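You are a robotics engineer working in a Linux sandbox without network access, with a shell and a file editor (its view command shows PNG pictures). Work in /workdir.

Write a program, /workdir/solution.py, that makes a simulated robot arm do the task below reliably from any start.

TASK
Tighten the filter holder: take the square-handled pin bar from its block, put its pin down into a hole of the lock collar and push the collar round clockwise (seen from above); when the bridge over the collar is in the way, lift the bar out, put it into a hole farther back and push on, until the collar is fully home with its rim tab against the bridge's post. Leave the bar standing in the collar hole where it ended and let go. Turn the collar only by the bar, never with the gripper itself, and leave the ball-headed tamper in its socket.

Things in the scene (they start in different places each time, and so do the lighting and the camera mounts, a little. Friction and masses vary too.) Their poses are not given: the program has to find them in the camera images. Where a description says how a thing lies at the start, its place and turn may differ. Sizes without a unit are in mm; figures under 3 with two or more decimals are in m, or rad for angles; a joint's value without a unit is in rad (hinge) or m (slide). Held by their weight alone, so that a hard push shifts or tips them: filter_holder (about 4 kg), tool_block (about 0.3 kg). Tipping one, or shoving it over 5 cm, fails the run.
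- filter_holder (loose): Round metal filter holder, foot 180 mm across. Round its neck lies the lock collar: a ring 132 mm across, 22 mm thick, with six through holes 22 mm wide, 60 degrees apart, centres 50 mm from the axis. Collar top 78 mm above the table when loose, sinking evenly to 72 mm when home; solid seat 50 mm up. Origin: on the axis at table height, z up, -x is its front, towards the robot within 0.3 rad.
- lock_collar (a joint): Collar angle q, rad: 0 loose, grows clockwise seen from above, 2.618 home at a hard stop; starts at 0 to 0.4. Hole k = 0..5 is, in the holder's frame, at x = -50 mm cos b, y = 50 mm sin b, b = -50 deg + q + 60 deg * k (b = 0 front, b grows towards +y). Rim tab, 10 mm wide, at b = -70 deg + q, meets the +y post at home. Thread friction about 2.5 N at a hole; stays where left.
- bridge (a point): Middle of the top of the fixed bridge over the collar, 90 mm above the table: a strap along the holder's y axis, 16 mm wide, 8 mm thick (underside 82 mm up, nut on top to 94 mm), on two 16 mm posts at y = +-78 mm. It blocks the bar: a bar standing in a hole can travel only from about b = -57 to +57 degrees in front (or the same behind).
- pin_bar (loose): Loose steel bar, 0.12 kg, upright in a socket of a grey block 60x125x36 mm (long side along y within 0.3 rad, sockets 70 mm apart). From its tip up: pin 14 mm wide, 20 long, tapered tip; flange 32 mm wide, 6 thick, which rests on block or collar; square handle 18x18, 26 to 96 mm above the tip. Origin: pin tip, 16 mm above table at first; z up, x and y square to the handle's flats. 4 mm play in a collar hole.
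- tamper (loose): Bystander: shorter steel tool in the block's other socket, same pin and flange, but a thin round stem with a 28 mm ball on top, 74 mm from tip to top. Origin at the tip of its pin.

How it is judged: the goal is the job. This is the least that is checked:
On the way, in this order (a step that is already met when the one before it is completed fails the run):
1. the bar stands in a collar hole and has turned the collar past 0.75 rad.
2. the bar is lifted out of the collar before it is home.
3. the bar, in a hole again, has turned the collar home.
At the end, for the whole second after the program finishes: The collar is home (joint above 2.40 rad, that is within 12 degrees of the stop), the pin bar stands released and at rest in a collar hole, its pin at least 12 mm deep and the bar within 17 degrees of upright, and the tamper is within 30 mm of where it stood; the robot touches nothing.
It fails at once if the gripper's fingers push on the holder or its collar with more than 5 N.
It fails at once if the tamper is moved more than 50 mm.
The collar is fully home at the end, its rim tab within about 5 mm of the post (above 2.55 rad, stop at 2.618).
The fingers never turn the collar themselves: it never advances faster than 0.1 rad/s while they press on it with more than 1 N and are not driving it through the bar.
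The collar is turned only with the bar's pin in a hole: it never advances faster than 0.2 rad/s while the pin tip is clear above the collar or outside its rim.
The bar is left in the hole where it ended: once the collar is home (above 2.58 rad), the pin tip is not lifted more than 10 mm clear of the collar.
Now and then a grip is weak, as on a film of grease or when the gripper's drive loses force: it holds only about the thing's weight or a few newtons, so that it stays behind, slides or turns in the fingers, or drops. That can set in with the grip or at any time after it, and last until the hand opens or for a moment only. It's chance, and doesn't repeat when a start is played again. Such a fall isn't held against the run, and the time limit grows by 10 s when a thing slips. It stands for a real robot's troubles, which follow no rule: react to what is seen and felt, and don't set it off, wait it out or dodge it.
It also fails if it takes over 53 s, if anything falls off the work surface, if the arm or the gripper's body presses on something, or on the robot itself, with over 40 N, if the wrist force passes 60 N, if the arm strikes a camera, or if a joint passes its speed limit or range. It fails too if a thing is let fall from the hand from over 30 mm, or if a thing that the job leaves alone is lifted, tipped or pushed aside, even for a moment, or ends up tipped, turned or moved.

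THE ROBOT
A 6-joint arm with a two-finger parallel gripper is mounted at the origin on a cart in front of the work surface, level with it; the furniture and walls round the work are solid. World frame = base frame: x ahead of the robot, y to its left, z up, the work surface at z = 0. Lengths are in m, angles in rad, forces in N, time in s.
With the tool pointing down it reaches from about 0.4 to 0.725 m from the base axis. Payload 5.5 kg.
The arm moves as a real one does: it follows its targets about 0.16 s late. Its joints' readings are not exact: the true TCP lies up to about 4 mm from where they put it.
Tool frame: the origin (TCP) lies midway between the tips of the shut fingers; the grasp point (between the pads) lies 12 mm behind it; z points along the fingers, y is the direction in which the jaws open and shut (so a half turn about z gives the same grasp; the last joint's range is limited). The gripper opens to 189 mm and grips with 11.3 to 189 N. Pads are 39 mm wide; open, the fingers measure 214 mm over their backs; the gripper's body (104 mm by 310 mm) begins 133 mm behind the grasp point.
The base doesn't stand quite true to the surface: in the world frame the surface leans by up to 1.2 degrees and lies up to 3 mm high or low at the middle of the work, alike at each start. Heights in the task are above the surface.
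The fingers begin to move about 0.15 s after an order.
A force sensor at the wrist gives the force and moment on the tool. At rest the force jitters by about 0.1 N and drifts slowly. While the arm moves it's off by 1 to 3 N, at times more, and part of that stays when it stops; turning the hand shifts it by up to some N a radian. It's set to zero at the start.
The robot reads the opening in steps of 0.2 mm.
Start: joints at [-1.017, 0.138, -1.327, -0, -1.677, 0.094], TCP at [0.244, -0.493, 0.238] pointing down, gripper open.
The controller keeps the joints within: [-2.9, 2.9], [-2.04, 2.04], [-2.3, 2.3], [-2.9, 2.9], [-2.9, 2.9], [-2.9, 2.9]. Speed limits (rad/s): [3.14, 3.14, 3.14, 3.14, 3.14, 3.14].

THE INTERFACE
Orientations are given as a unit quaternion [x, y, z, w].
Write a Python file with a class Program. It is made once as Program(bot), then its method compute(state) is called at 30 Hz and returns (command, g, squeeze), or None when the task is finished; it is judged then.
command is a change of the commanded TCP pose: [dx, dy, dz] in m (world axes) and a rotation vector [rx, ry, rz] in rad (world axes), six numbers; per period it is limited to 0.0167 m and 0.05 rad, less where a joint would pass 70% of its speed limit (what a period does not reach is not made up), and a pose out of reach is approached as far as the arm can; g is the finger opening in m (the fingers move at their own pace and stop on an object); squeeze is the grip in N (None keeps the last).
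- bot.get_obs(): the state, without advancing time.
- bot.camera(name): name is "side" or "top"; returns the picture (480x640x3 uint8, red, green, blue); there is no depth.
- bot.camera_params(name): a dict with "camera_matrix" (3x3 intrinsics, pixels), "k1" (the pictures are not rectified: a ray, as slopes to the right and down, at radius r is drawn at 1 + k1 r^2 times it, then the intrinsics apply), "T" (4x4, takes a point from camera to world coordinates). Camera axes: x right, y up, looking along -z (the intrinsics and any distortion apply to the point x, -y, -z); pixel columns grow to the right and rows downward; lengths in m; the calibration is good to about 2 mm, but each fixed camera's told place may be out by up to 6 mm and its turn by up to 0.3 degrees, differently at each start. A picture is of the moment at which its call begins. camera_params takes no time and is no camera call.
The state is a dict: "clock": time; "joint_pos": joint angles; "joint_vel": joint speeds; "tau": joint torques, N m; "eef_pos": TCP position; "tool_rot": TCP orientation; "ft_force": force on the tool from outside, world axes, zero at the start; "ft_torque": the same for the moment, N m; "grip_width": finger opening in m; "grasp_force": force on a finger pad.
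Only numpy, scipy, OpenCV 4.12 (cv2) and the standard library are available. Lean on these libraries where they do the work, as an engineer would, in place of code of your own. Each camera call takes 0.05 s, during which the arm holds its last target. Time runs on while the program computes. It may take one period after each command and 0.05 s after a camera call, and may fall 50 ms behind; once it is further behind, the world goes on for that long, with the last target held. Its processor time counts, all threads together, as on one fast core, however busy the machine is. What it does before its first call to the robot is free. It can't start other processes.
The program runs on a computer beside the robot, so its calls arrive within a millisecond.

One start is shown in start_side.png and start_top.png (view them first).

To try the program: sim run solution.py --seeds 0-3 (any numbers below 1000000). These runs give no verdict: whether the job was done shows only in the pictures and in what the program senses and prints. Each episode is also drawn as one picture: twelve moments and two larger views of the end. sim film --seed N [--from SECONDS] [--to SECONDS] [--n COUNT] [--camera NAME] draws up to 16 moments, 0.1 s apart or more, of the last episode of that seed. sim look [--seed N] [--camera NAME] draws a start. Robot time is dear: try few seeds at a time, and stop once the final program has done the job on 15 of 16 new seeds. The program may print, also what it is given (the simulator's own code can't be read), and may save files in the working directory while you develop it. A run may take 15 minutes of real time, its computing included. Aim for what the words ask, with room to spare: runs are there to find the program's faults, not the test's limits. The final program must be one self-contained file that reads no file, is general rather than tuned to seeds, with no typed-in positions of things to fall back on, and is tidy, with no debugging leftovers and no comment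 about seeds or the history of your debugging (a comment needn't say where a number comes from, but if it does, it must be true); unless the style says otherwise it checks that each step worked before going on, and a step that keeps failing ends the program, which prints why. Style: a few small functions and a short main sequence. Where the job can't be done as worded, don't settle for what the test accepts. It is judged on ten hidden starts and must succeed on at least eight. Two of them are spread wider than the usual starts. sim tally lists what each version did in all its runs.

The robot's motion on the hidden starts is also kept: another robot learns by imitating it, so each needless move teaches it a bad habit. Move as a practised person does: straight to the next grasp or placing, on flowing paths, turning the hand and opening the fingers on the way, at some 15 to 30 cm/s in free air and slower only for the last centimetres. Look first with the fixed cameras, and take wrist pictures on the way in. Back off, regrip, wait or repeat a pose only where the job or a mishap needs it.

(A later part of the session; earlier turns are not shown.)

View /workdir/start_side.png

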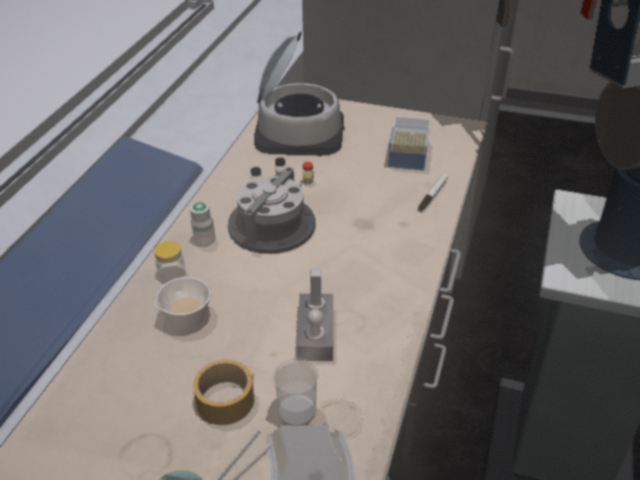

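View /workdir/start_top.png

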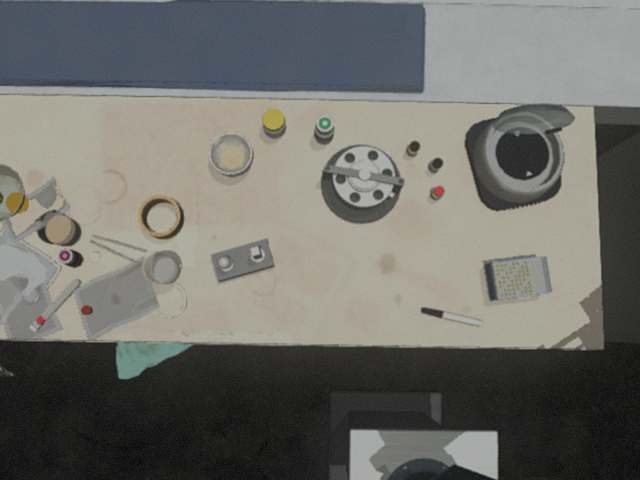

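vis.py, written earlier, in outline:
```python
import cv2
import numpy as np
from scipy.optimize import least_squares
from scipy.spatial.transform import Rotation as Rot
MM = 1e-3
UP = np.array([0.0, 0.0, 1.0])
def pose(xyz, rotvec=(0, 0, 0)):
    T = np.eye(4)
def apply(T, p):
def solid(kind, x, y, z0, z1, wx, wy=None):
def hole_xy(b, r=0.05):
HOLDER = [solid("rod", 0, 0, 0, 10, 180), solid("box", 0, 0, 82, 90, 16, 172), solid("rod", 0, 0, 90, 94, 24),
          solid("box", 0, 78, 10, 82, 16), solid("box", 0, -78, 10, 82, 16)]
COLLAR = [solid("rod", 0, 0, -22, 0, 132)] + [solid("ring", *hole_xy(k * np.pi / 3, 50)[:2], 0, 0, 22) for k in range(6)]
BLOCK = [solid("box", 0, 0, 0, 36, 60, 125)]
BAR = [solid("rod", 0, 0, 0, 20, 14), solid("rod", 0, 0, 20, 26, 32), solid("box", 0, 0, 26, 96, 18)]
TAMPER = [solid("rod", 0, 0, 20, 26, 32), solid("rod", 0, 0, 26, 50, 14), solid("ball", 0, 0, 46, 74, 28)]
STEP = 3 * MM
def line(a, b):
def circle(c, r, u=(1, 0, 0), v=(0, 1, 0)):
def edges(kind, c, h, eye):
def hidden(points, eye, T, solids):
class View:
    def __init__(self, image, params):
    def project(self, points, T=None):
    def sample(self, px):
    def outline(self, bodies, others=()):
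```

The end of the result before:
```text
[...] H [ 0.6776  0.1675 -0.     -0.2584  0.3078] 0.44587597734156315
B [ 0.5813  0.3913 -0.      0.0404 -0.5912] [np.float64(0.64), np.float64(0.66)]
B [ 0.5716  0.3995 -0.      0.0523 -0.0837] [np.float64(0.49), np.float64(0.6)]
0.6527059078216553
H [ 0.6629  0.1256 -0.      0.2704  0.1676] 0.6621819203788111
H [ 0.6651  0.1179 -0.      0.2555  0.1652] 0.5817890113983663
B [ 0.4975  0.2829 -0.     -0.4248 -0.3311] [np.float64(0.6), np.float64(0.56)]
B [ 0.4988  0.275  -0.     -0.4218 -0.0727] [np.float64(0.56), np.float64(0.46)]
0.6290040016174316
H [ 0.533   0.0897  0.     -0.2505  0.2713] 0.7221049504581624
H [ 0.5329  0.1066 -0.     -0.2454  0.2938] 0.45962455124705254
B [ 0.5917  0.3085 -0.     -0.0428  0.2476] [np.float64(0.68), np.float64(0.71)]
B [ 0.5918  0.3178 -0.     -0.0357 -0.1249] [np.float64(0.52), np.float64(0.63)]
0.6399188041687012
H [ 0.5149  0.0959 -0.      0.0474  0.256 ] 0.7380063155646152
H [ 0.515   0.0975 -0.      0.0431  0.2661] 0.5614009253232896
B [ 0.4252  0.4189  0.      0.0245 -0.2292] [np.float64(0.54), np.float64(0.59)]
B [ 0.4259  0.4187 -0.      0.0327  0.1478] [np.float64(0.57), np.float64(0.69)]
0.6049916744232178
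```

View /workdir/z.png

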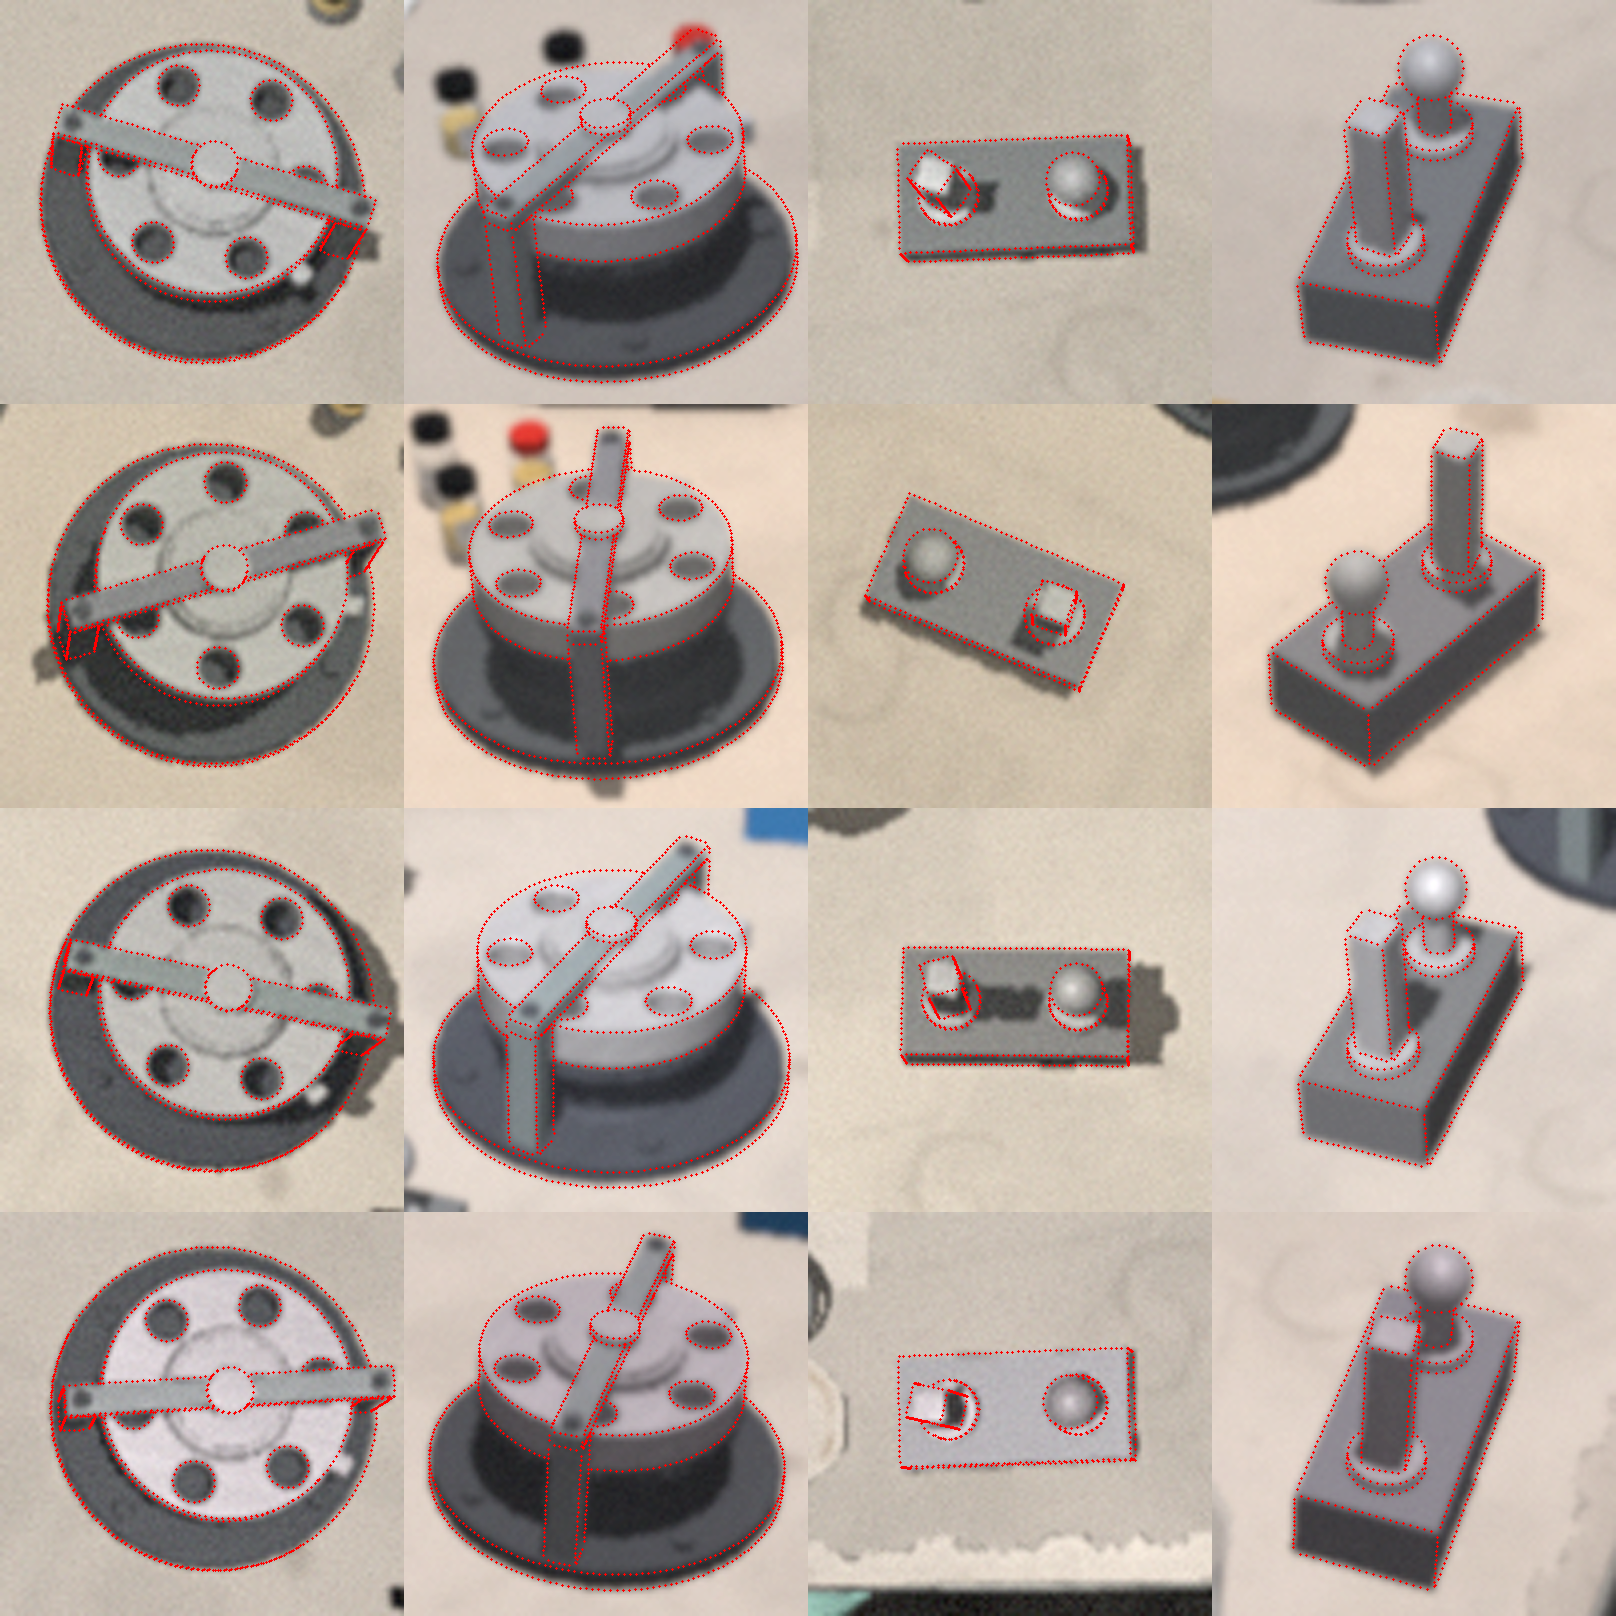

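```bash
cd /workdir; cat > explore.py <<'E'
import numpy as np, pickle
from scipy.spatial.transform import Rotation as Rot
class Program:
    def __init__(s,bot):
        s.bot=bot;s.gen=None;s.log=[];s.pics=[]
    def compute(s,st):
        s.st=st
        if s.gen is None:
            s.p=np.array(st['eef_pos']);R=Rot.from_quat(st['tool_rot']).as_matrix();s.yaw=np.arctan2(R[1,0],R[0,0]);s.g=.189;s.gen=s.main()
        s.log.append(dict(st,cmd=s.p.copy(),g=s.g))
        r=next(s.gen,None)
        if r is None: pickle.dump((s.log,s.pics),open('data/explore.pkl','wb'))
        return r
    def go(s,p,yaw,T,polar=False):
        p=np.array(p);a=s.p.copy();y0=s.yaw;n=int(T*30)
        for i in range(1,n+1):
            u=i/n;u=u*u*(3-2*u);q=a+(p-a)*u
            if polar:
                r=np.hypot(*a[:2])*(1-u)+np.hypot(*p[:2])*u;t=np.arctan2(a[1],a[0])*(1-u)+np.arctan2(p[1],p[0])*u;q[:2]=r*np.cos(t),r*np.sin(t)
            y=y0+(yaw-y0)*u;c=np.r_[q-s.p,0,0,y-s.yaw];s.p=q;s.yaw=y
            yield c,s.g,40
    def wait(s,T): yield from s.go(s.p,s.yaw,T)
    def snap(s):
        for n in('top','side'):
            st=s.bot.get_obs();s.pics.append((n,s.bot.camera(n),s.bot.camera_params(n),st))
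    def main(s):
        s.snap();s.g=.06
        bar=np.array([.4247,.4538,0])
        yield from s.go([.5,.1,.22],0,2.8,True);s.snap()
        yield from s.go(bar+[0,0,.15],0,1.8,True);yield from s.wait(.4);s.snap()
        yield from s.go(bar+[0,0,.072],0,1);yield from s.wait(.4);s.snap()
        s.g=0;yield from s.wait(1.);s.snap()
        yield from s.go(bar+[0,0,.17],0,1);yield from s.wait(.4);s.snap()
        b=np.radians(-50)+.26-.045;h=np.array([.515-.05*np.cos(b),.0965+.05*np.sin(b),0])
        yield from s.go(h+[0,0,.17],0,1.8);s.snap();yield from s.wait(.4);s.snap()
        yield from s.go(h+[0,0,.144],0,.6);yield from s.wait(.4);s.snap()
        while s.p[2]>.105 and s.st['ft_force'][2]<6:
            s.p[2]-=.0005;yield np.r_[0,0,-.0005,0,0,0],0,40
        yield from s.wait(.5);s.snap()
E
sim run explore.py --seeds 3; python3 -c "
import cv2,pickle,numpy as np
log,pics=pickle.load(open('data/explore.pkl','rb'))
im=[p[1][...,::-1] for p in pics]
cv2.imwrite('z.png',np.vstack([np.hstack(im[i:i+2]) for i in (2,4,10,16)]))
np.set_printoptions(precision=4,suppress=True,linewidth=170)
for l in log[::6]+log[-40:]: print(round(l['clock'],2),l['cmd'],(l['eef_pos']-l['cmd'])*1000,l['ft_force'].round(2),l['ft_torque'].round(3),l['grip_width'],round(l['grasp_force'],1))
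"
```

View /workdir/z.png

```text
seed 3: ran (17.4 s)
  peaks (forces smoothed over 0.04 s; joint_speed as a share of its limit): {'wrist_N': 18.27, 'joint_speed': 0.22}
seed 3 drawn, picture: /workdir/pics/film_5_3.png
1 run
0.0 [ 0.244  -0.4927  0.238 ] [0. 0. 0.] [0. 0. 0.] [-0.004  0.001  0.003] 0.18853 0.0
0.3 [ 0.2531 -0.4874  0.2378] [-8.0303 -4.7329  0.2635] [-1.4  -0.44 -0.51] [-0.08   0.16  -0.022] 0.18207 0.0
0.5 [ 0.278  -0.4718  0.237 ] [-18.2436 -12.8195   2.495 ] [-1.66 -1.23  0.99] [-0.031  0.162 -0.019] 0.12648 0.0
0.7 [ 0.3142 -0.4454  0.2359] [-26.332  -20.1144   2.3351] [-0.64 -0.62  0.13] [-0.091  0.089 -0.001] 0.06834000000000001 0.0
0.9 [ 0.357  -0.4077  0.2345] [-30.9294 -28.6192   2.5584] [-0.28  0.08 -0.67] [-0.1    0.055 -0.008] 0.060180000000000004 0.0
1.1 [ 0.4012 -0.3587  0.2328] [-31.7511 -37.0158   2.743 ] [ 0.3  -0.66 -0.56] [-0.096  0.01  -0.001] 0.06001000000000001 0.0
1.3 [ 0.442  -0.2998  0.2309] [-29.033  -44.337    2.8731] [-0.07 -1.24 -0.19] [-0.08  -0.031  0.004] 0.06001000000000001 0.0
1.5 [ 0.4755 -0.2337  0.229 ] [-23.4921 -49.584    2.9412] [-0.37 -0.58 -1.14] [-0.057 -0.061 -0.009] 0.06001000000000001 0.0
1.7 [ 0.4993 -0.1641  0.2271] [-16.2359 -51.9581   2.9519] [ 0.91 -0.14  1.03] [-0.025 -0.073 -0.002] 0.06001000000000001 0.0
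1.9 [ 0.5127 -0.0954  0.2253] [ -8.5895 -51.0633   2.9069] [ 0.42 -0.69 -1.14] [ 0.01  -0.069 -0.002] 0.06001000000000001 0.0
2.1 [ 0.5168 -0.0321  0.2236] [ -1.8567 -46.9283   2.8008] [-0.84  0.24  0.17] [ 0.044 -0.064  0.003] 0.06001000000000001 0.0
2.3 [0.5141 0.0221 0.2221] [  2.9181 -39.9415   2.6378] [ 0.99  0.39 -0.33] [ 0.084 -0.026  0.006] 0.06001000000000001 0.0
2.5 [0.5081 0.0638 0.221 ] [  5.1158 -30.6318   2.4119] [-0.47  0.19 -0.32] [ 0.104 -0.006  0.002] 0.06001000000000001 0.0
2.7 [0.5024 0.0906 0.2203] [  4.6534 -19.4594   2.1286] [-0.4   1.38 -1.14] [ 0.13   0.038 -0.001] 0.06001000000000001 0.0
2.9 [0.5  0.1  0.22] [ 1.9226 -6.7586  1.2338] [-0.96  1.3  -0.71] [0.145 0.053 0.003] 0.06001000000000001 0.0
3.2 [0.5015 0.1115 0.2176] [-1.2772 -9.6641  3.0152] [-0.35 -1.17 -0.41] [-0.154  0.013 -0.004] 0.06001000000000001 0.0
3.4 [0.5042 0.1427 0.2112] [ -4.7126 -24.2721   3.0634] [-1.36 -1.88 -1.37] [-0.201  0.077 -0.003] 0.06001000000000001 0.0
3.6 [0.5046 0.189  0.2019] [ -1.7631 -34.978    5.5662] [-0.83 -0.97  0.37] [-0.132 -0.028 -0.   ] 0.06001000000000001 0.0
3.8 [0.4995 0.2452 0.1908] [  2.5387 -42.4453   6.8589] [ 0.4   0.03 -0.39] [-0.087 -0.048 -0.   ] 0.06001000000000001 0.0
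4.0 [0.4873 0.3052 0.1792] [  7.9021 -45.3491   7.2921] [ 0.27 -0.92  0.37] [-0.025 -0.055 -0.002] 0.06001000000000001 0.0
4.2 [0.4691 0.3621 0.1681] [ 12.3697 -43.2429   6.8557] [ 1.32  0.33 -0.4 ] [ 0.035 -0.035 -0.001] 0.06001000000000001 0.0
4.4 [0.4485 0.4096 0.1588] [ 13.8851 -36.3008   5.5471] [-0.01  0.69 -0.01] [ 0.095 -0.002 -0.012] 0.06001000000000001 0.0
4.6 [0.4316 0.4419 0.1524] [ 10.9394 -25.0619   3.3623] [-0.88  1.35 -0.12] [ 0.139  0.055 -0.002] 0.06001000000000001 0.0
4.8 [0.4247 0.4538 0.15  ] [ 3.9768 -9.3712  1.1615] [-1.45  1.65 -1.13] [0.195 0.115 0.005] 0.06001000000000001 0.0
5.0 [0.4247 0.4538 0.15  ] [ 0.1997 -1.2138  0.334 ] [-1.    0.31 -0.69] [ 0.031  0.047 -0.005] 0.06001000000000001 0.0
5.2 [0.4247 0.4538 0.15  ] [ 0.1569 -0.4553  0.4312] [-0.44 -0.19 -0.49] [-0.018  0.018 -0.001] 0.06001000000000001 0.0
5.5 [0.4247 0.4538 0.1419] [1.0148 0.9243 8.3963] [-1.03 -0.59 -0.45] [-0.086  0.072  0.004] 0.06001000000000001 0.0
5.7 [0.4247 0.4538 0.1225] [ 2.1252  2.4703 17.7144] [-0.87  0.61  1.01] [-0.028  0.027 -0.001] 0.06001000000000001 0.0
5.9 [0.4247 0.4538 0.0995] [ 0.7772  0.7951 18.069 ] [-1.43  0.41 -0.14] [-0.027  0.032  0.002] 0.06001000000000001 0.0
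6.1 [0.4247 0.4538 0.0801] [ 0.2314  0.121  14.4605] [-0.43 -0.34 -0.61] [-0.022  0.022 -0.004] 0.06001000000000001 0.0
6.3 [0.4247 0.4538 0.072 ] [ 0.0176 -0.1509  5.9603] [-0.69 -0.11 -0.88] [-0.017  0.019 -0.   ] 0.06001000000000001 0.0
6.5 [0.4247 0.4538 0.072 ] [ 0.0141 -0.1653  0.944 ] [-0.61  0.27 -0.31] [-0.015  0.022  0.003] 0.06001000000000001 0.0
6.7 [0.4247 0.4538 0.072 ] [ 0.0665 -0.0914  0.5693] [-0.68  0.09  0.26] [-0.021  0.02   0.007] 0.06001000000000001 0.0
7.0 [0.4247 0.4538 0.072 ] [ 0.0321 -0.1371  0.4528] [-0.44  0.15  0.06] [-0.036  0.013 -0.015] 0.05355 0.0
7.2 [0.4247 0.4538 0.072 ] [ 0.0507 -0.1205  0.4375] [-0.89 -0.48  1.63] [-0.104  0.061  0.006] 0.01785 39.8
7.4 [0.4247 0.4538 0.072 ] [ 0.0546 -0.1166  0.4443] [-0.53 -0.2   1.41] [-0.071  0.037  0.003] 0.01785 39.8
7.6 [0.4247 0.4538 0.072 ] [ 0.0526 -0.1157  0.4444] [-0.7  -0.18  1.74] [-0.07   0.032  0.003] 0.01785 39.8
7.8 [0.4247 0.4538 0.072 ] [ 0.0538 -0.1171  0.442 ] [-0.57 -0.37  1.45] [-0.076  0.034 -0.004] 0.01785 39.8
8.1 [0.4247 0.4538 0.0822] [-0.0126 -0.1955 -9.746 ] [1.03 2.15 0.76] [ 0.379 -0.231 -0.007] 0.01785 39.8
8.3 [0.4247 0.4538 0.1065] [ -2.3535  -3.1376 -23.1884] [-1.18  0.04 -2.3 ] [-0.021  0.007 -0.   ] 0.01785 39.8
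8.5 [0.4247 0.4538 0.1355] [ -0.565   -0.8872 -22.5083] [-0.4  -0.02 -1.43] [ 0.009  0.005 -0.002] 0.01785 39.8
8.7 [0.4247 0.4538 0.1598] [  0.0043  -0.1645 -17.4087] [-0.58  0.15 -1.12] [-0.008  0.004 -0.002] 0.01785 39.8
8.9 [0.4247 0.4538 0.17  ] [ 0.1108 -0.0338 -6.5841] [-0.46 -0.22 -0.65] [-0.01   0.017 -0.   ] 0.01785 39.8
9.1 [0.4247 0.4538 0.17  ] [ 0.0468 -0.1188 -0.22  ] [-0.32  0.23 -1.38] [-0.011  0.018 -0.005] 0.01785 39.8
9.3 [0.4247 0.4538 0.17  ] [-0.0206 -0.2029  0.3144] [-0.71  0.21 -1.43] [-0.014  0.021 -0.   ] 0.01785 39.8
9.6 [0.4264 0.4405 0.17  ] [-1.2443 13.2512  2.9732] [ 0.05  3.84 -0.16] [ 0.522 -0.125 -0.006] 0.01785 39.8
9.8 [0.4311 0.4049 0.17  ] [-3.7967 28.0302  3.1297] [-1.02  1.74 -1.71] [0.165 0.047 0.008] 0.01785 39.8
10.0 [0.4379 0.3532 0.17  ] [-4.8095 39.2108  2.8593] [-0.82  1.11 -2.37] [0.129 0.042 0.005] 0.01785 39.8
10.2 [0.4459 0.2921 0.17  ] [-5.2391 46.28    3.0681] [-1.06  0.91 -1.15] [ 0.065  0.028 -0.   ] 0.01785 39.8
10.4 [0.4543 0.2277 0.17  ] [-5.203  48.58    3.1124] [-0.69  0.8  -2.05] [ 0.006  0.028 -0.001] 0.01785 39.8
10.6 [0.4623 0.1665 0.17  ] [-4.7557 46.1513  3.0293] [-0.55 -0.64 -1.71] [-0.061  0.018  0.01 ] 0.01785 39.8
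10.8 [0.469  0.1149 0.17  ] [-3.7815 39.0595  2.9025] [-0.95 -0.31 -1.56] [-0.12   0.013  0.004] 0.01785 39.8
11.0 [0.4737 0.0792 0.17  ] [-2.2309 27.2073  2.7939] [ 0.41 -1.4  -1.76] [-0.186  0.002 -0.001] 0.01785 39.8
11.2 [0.4754 0.0659 0.17  ] [-0.4723 10.3679  2.407 ] [-0.15 -1.04 -1.24] [-0.241 -0.015  0.   ] 0.01785 39.8
11.5 [0.4754 0.0659 0.17  ] [0.0395 0.4058 0.8999] [-0.73  0.22 -1.84] [-0.03   0.022  0.004] 0.01785 39.8
11.7 [0.4754 0.0659 0.17  ] [0.0262 0.0734 0.6734] [-0.63 -0.03 -1.63] [-0.009  0.025  0.002] 0.01785 39.8
12.0 [0.4754 0.0659 0.1633] [ 0.1179 -0.0599  5.9816] [-0.34  0.37 -0.89] [-0.006  0.023 -0.002] 0.01785 39.8
12.2 [0.4754 0.0659 0.1507] [ 0.2898 -0.0468 10.0598] [-0.99 -0.1  -1.3 ] [-0.011  0.024  0.003] 0.01785 39.8
12.4 [0.4754 0.0659 0.144 ] [ 0.3265 -0.0433  6.0008] [-0.46 -0.01 -1.66] [-0.01   0.023 -0.004] 0.01785 39.8
12.6 [0.4754 0.0659 0.144 ] [ 0.0657 -0.104   1.2014] [-0.58  0.17 -1.58] [-0.007  0.021  0.006] 0.01785 39.8
12.8 [0.4754 0.0659 0.144 ] [ 0.078  -0.1047  0.5934] [-0.49  0.1  -1.7 ] [-0.008  0.02   0.002] 0.01785 39.8
13.1 [0.4754 0.0659 0.141 ] [ 0.0625 -0.109   2.4147] [-0.73  0.06 -1.37] [-0.006  0.022  0.   ] 0.01785 39.8
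13.3 [0.4754 0.0659 0.138 ] [ 0.02   -0.1151  2.5881] [-0.72 -0.06 -1.46] [-0.003  0.019 -0.002] 0.01785 39.8
13.5 [0.4754 0.0659 0.135 ] [ 0.0133 -0.1199  2.6008] [-0.39  0.27 -1.67] [-0.002  0.021 -0.006] 0.01785 39.8
13.7 [0.4754 0.0659 0.132 ] [ 0.0155 -0.1192  2.6042] [-0.53  0.14 -1.45] [-0.004  0.013 -0.001] 0.01785 39.8
13.9 [0.4754 0.0659 0.129 ] [ 0.0183 -0.1188  2.6095] [-0.75  0.05 -1.54] [-0.006  0.02  -0.001] 0.01785 39.8
14.1 [0.4754 0.0659 0.126 ] [ 0.0188 -0.1192  2.6088] [-0.97  0.27 -1.36] [ 0.001  0.019 -0.003] 0.01785 39.8
14.3 [0.4754 0.0659 0.123 ] [ 0.021  -0.1177  2.6117] [-0.47  0.07 -1.5 ] [-0.004  0.012  0.   ] 0.01785 39.8
14.5 [0.4754 0.0659 0.12  ] [ 0.02   -0.1172  2.6106] [-0.57  0.15 -1.67] [-0.005  0.016 -0.001] 0.01785 39.8
14.7 [0.4754 0.0659 0.117 ] [ 0.0217 -0.1218  2.6113] [-0.9   0.23 -1.41] [-0.007  0.018 -0.   ] 0.01785 39.8
14.9 [0.4754 0.0659 0.114 ] [ 0.0201 -0.1187  2.6082] [-0.98 -0.18 -1.67] [-0.01   0.017 -0.004] 0.01785 39.8
15.1 [0.4754 0.0659 0.111 ] [ 0.0015 -0.1255  2.6026] [-0.94 -0.47 -1.14] [-0.081  0.088 -0.001] 0.01785 39.8
15.3 [0.4754 0.0659 0.108 ] [-0.0511 -0.1413  2.5871] [-1.04 -0.49 -1.26] [-0.121  0.155 -0.003] 0.01785 39.8
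15.5 [0.4754 0.0659 0.105 ] [-0.0213 -0.1312  2.5987] [-0.79 -0.08 -0.6 ] [-0.139  0.189  0.003] 0.01785 39.8
15.7 [0.4754 0.0659 0.105 ] [ 0.0699 -0.1544  1.4808] [-4.31 -3.03 15.69] [-0.876  1.25   0.013] 0.01785 39.8
15.9 [0.4754 0.0659 0.105 ] [ 0.0882 -0.1524  1.3979] [-5.28 -3.33 17.09] [-0.989  1.398  0.009] 0.01785 39.8
14.7 [0.4754 0.0659 0.117 ] [ 0.0217 -0.1218  2.6113] [-0.9   0.23 -1.41] [-0.007  0.018 -0.   ] 0.01785 39.8
14.73 [0.4754 0.0659 0.1165] [ 0.018  -0.1206  2.6076] [-0.84  0.34 -1.3 ] [-0.008  0.022  0.001] 0.01785 39.8
14.77 [0.4754 0.0659 0.116 ] [ 0.0183 -0.1191  2.6092] [-1.04  0.02 -1.64] [-0.006  0.021 -0.004] 0.01785 39.8
14.8 [0.4754 0.0659 0.1155] [ 0.0148 -0.1177  2.6049] [-0.64 -0.1  -1.49] [-0.009  0.028 -0.   ] 0.01785 39.8
14.83 [0.4754 0.0659 0.115 ] [ 0.0167 -0.1199  2.6069] [-1.13 -0.11 -1.47] [-0.006  0.023 -0.002] 0.01785 39.8
14.87 [0.4754 0.0659 0.1145] [ 0.0171 -0.1174  2.6097] [-0.93 -0.24 -1.46] [-0.004  0.026  0.004] 0.01785 39.8
14.9 [0.4754 0.0659 0.114 ] [ 0.0201 -0.1187  2.6082] [-0.98 -0.18 -1.67] [-0.01   0.017 -0.004] 0.01785 39.8
14.93 [0.4754 0.0659 0.1135] [ 0.0203 -0.1213  2.6065] [-0.8  -0.05 -1.36] [-0.006  0.019  0.008] 0.01785 39.8
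14.97 [0.4754 0.0659 0.113 ] [ 0.0198 -0.1206  2.6094] [-0.9   0.24 -1.49] [-0.003  0.021 -0.009] 0.01785 39.8
15.0 [0.4754 0.0659 0.1125] [ 0.0205 -0.1169  2.6098] [-0.79  0.14 -1.6 ] [ 0.001  0.03  -0.005] 0.01785 39.8
15.03 [0.4754 0.0659 0.112 ] [ 0.0212 -0.1208  2.6091] [-0.77 -0.04 -1.86] [-0.002  0.021  0.   ] 0.01785 39.8
15.07 [0.4754 0.0659 0.1115] [ 0.021  -0.1197  2.6084] [-0.83 -0.22 -1.63] [-0.     0.024 -0.004] 0.01785 39.8
15.1 [0.4754 0.0659 0.111 ] [ 0.0015 -0.1255  2.6026] [-0.94 -0.47 -1.14] [-0.081  0.088 -0.001] 0.01785 39.8
15.13 [0.4754 0.0659 0.1105] [-0.0355 -0.1362  2.595 ] [-0.99 -0.04 -1.37] [-0.093  0.118 -0.002] 0.01785 39.8
15.17 [0.4754 0.0659 0.11  ] [-0.0559 -0.137   2.5915] [-0.84  0.01 -1.08] [-0.087  0.122 -0.002] 0.01785 39.8
15.2 [0.4754 0.0659 0.1095] [-0.0569 -0.1404  2.5914] [-0.79 -0.42 -1.32] [-0.098  0.134  0.001] 0.01785 39.8
15.23 [0.4754 0.0659 0.109 ] [-0.0541 -0.1398  2.589 ] [-1.25 -0.56 -1.61] [-0.109  0.141 -0.003] 0.01785 39.8
15.27 [0.4754 0.0659 0.1085] [-0.0519 -0.1415  2.588 ] [-1.09 -0.42 -1.25] [-0.112  0.147  0.004] 0.01785 39.8
15.3 [0.4754 0.0659 0.108 ] [-0.0511 -0.1413  2.5871] [-1.04 -0.49 -1.26] [-0.121  0.155 -0.003] 0.01785 39.8
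15.33 [0.4754 0.0659 0.1075] [-0.0448 -0.1384  2.5929] [-0.87 -0.24 -1.57] [-0.121  0.158 -0.003] 0.01785 39.8
15.37 [0.4754 0.0659 0.107 ] [-0.0406 -0.1368  2.5932] [-0.79 -0.36 -1.11] [-0.123  0.169  0.002] 0.01785 39.8
15.4 [0.4754 0.0659 0.1065] [-0.0329 -0.1372  2.5942] [-1.06 -0.24 -1.51] [-0.126  0.173 -0.003] 0.01785 39.8
15.43 [0.4754 0.0659 0.106 ] [-0.0293 -0.1358  2.5973] [-0.93 -0.38 -1.37] [-0.132  0.173 -0.002] 0.01785 39.8
15.47 [0.4754 0.0659 0.1055] [-0.0245 -0.1343  2.5988] [-0.93 -0.2  -1.47] [-0.139  0.178  0.001] 0.01785 39.8
15.5 [0.4754 0.0659 0.105 ] [-0.0213 -0.1312  2.5987] [-0.79 -0.08 -0.6 ] [-0.139  0.189  0.003] 0.01785 39.8
15.53 [0.4754 0.0659 0.105 ] [-0.0158 -0.1453  2.1705] [-1.84 -1.41  4.43] [-0.335  0.483  0.007] 0.01785 39.8
15.57 [0.4754 0.0659 0.105 ] [ 0.0073 -0.1504  1.8885] [-2.86 -1.93  9.08] [-0.525  0.742  0.006] 0.01785 39.8
15.6 [0.4754 0.0659 0.105 ] [ 0.0309 -0.1517  1.7101] [-3.48 -1.97 11.56] [-0.673  0.938  0.01 ] 0.01785 39.8
15.63 [0.4754 0.0659 0.105 ] [ 0.0457 -0.152   1.6025] [-3.9  -2.6  13.92] [-0.765  1.084  0.004] 0.01785 39.8
15.67 [0.4754 0.0659 0.105 ] [ 0.0653 -0.1523  1.5311] [-4.   -2.88 15.  ] [-0.838  1.18   0.006] 0.01785 39.8
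15.7 [0.4754 0.0659 0.105 ] [ 0.0699 -0.1544  1.4808] [-4.31 -3.03 15.69] [-0.876  1.25   0.013] 0.01785 39.8
15.73 [0.4754 0.0659 0.105 ] [ 0.0755 -0.1508  1.4496] [-4.56 -3.23 16.04] [-0.918  1.306  0.012] 0.01785 39.8
15.77 [0.4754 0.0659 0.105 ] [ 0.0871 -0.1492  1.4341] [-4.53 -3.08 16.55] [-0.933  1.325  0.007] 0.01785 39.8
15.8 [0.4754 0.0659 0.105 ] [ 0.0866 -0.1531  1.4162] [-4.83 -3.39 16.74] [-0.962  1.358  0.015] 0.01785 39.8
15.83 [0.4754 0.0659 0.105 ] [ 0.0883 -0.1535  1.4061] [-4.61 -3.48 16.79] [-0.977  1.384  0.006] 0.01785 39.8
15.87 [0.4754 0.0659 0.105 ] [ 0.0845 -0.1531  1.4   ] [-4.9  -3.24 16.9 ] [-0.983  1.385  0.01 ] 0.01785 39.8
15.9 [0.4754 0.0659 0.105 ] [ 0.0882 -0.1524  1.3979] [-5.28 -3.33 17.09] [-0.989  1.398  0.009] 0.01785 39.8
15.93 [0.4754 0.0659 0.105 ] [ 0.0856 -0.1565  1.396 ] [-5.17 -3.4  17.37] [-0.994  1.403  0.004] 0.01785 39.8
15.97 [0.4754 0.0659 0.105 ] [ 0.086  -0.153   1.3943] [-5.2  -3.41 17.1 ] [-0.992  1.407  0.008] 0.01785 39.8
16.0 [0.4754 0.0659 0.105 ] [ 0.0863 -0.1524  1.3928] [-4.83 -3.48 17.2 ] [-0.997  1.41   0.01 ] 0.01785 39.8
```

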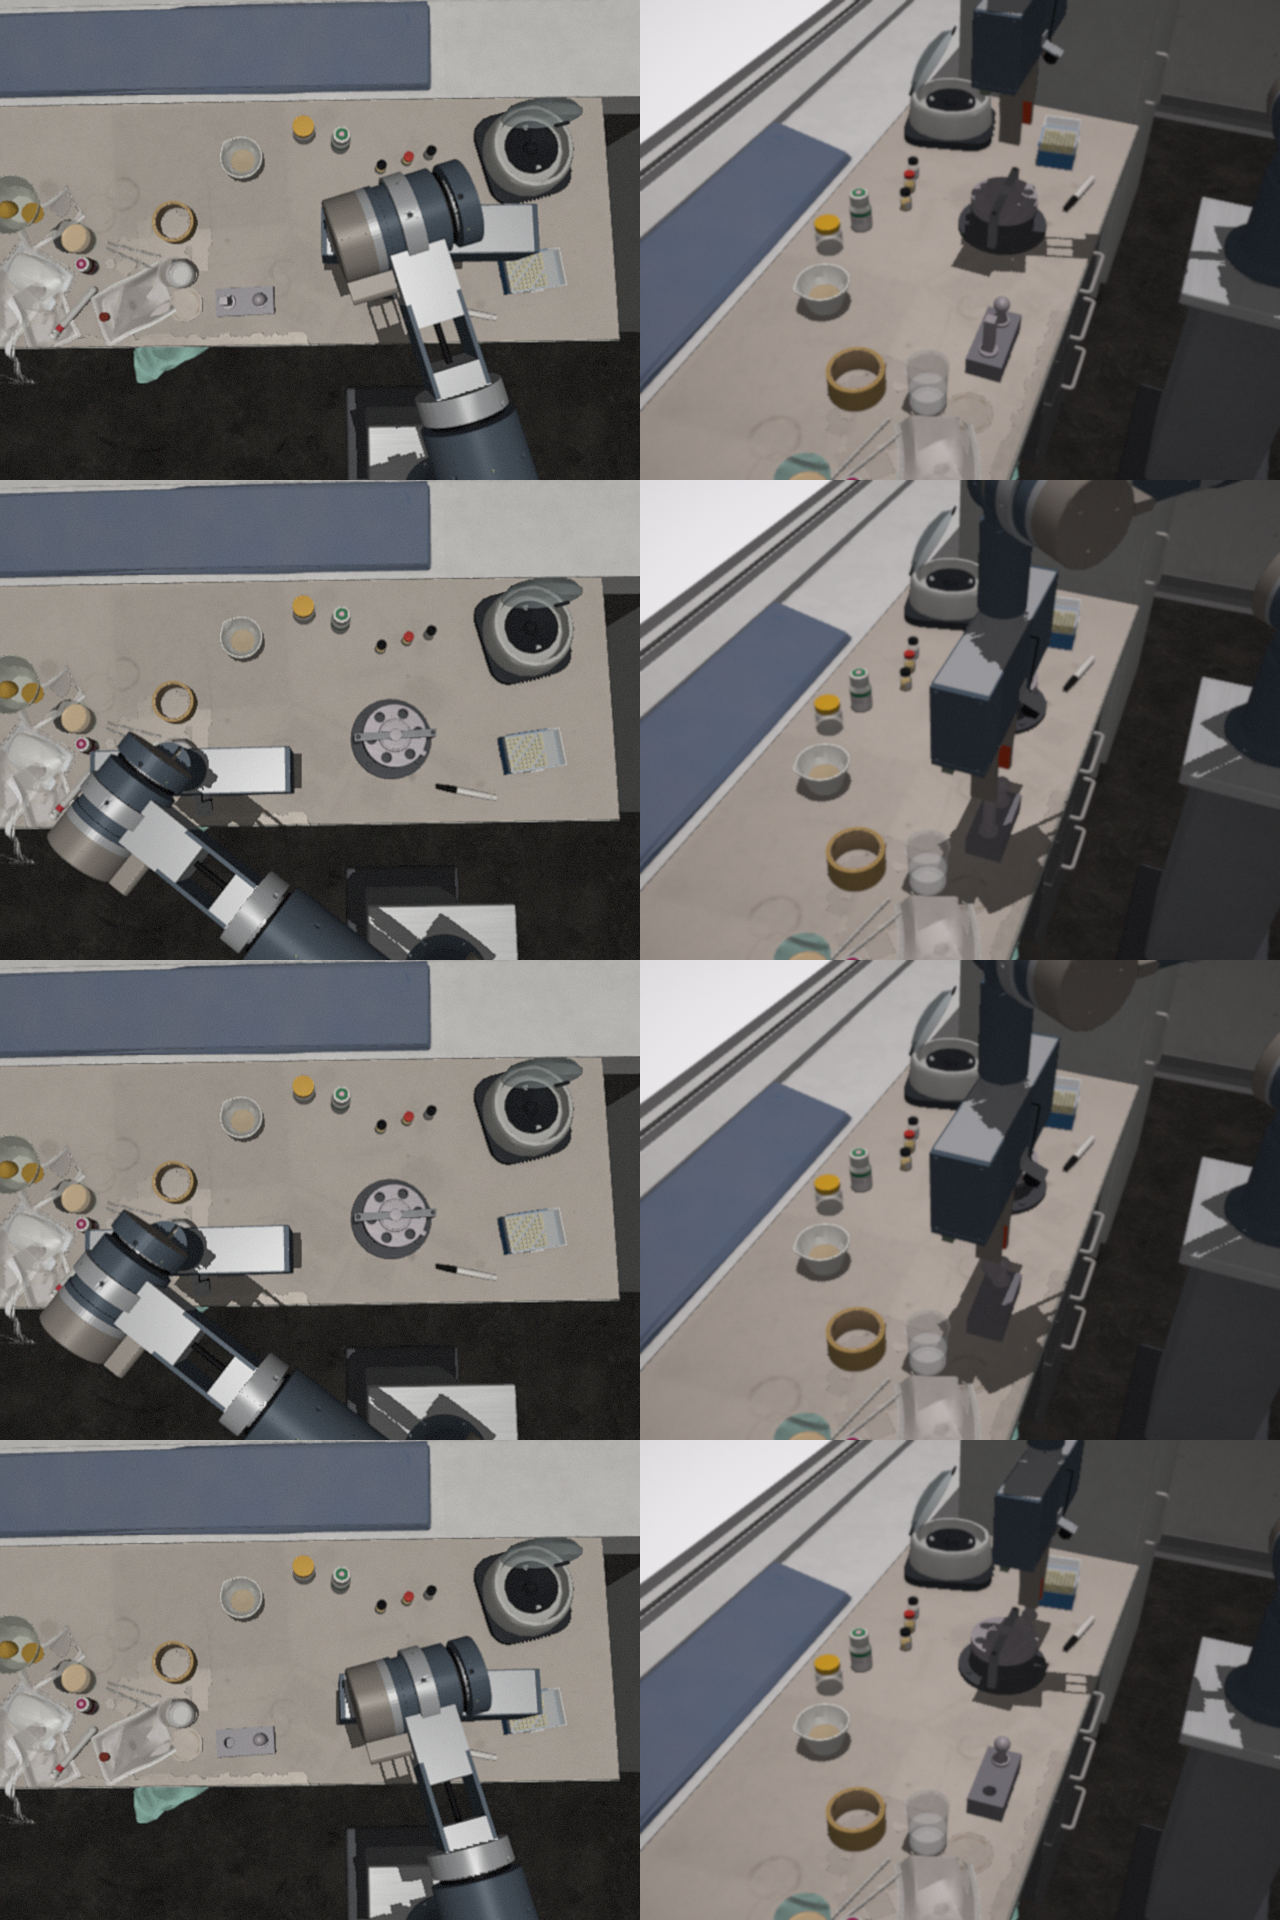

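```bash
cd /workdir; cat > zoom.py <<'E'
from vis import *
import pickle
log,pics=pickle.load(open('data/explore.pkl','rb'))
def crop(i,dz,h,k,gain,dy=0):
    n,im,par,st=pics[i];v=View(im,par);c=np.rint(v.project(np.array(st['eef_pos'])+dz*UP+[0,dy,0]))
    im=cv2.getRectSubPix(im[...,::-1].copy(),(2*h,2*h),(c[0]+.5,c[1]+.5))
    return cv2.convertScaleAbs(cv2.resize(im,None,fx=k,fy=k,interpolation=cv2.INTER_CUBIC),alpha=gain)
cv2.imwrite('z.png',np.vstack([np.hstack([crop(i,-.02,50,4,2) for i in (5,7,9,11)]),np.hstack([crop(i,-.02,50,4,2) for i in (13,15,17,19)]),np.hstack([crop(4,.25,100,4,1.3,-.05),crop(5,.17,100,4,1.8)])]))
E
python3 zoom.py
```

View /workdir/z.png

View /workdir/pics/film_5_3.png

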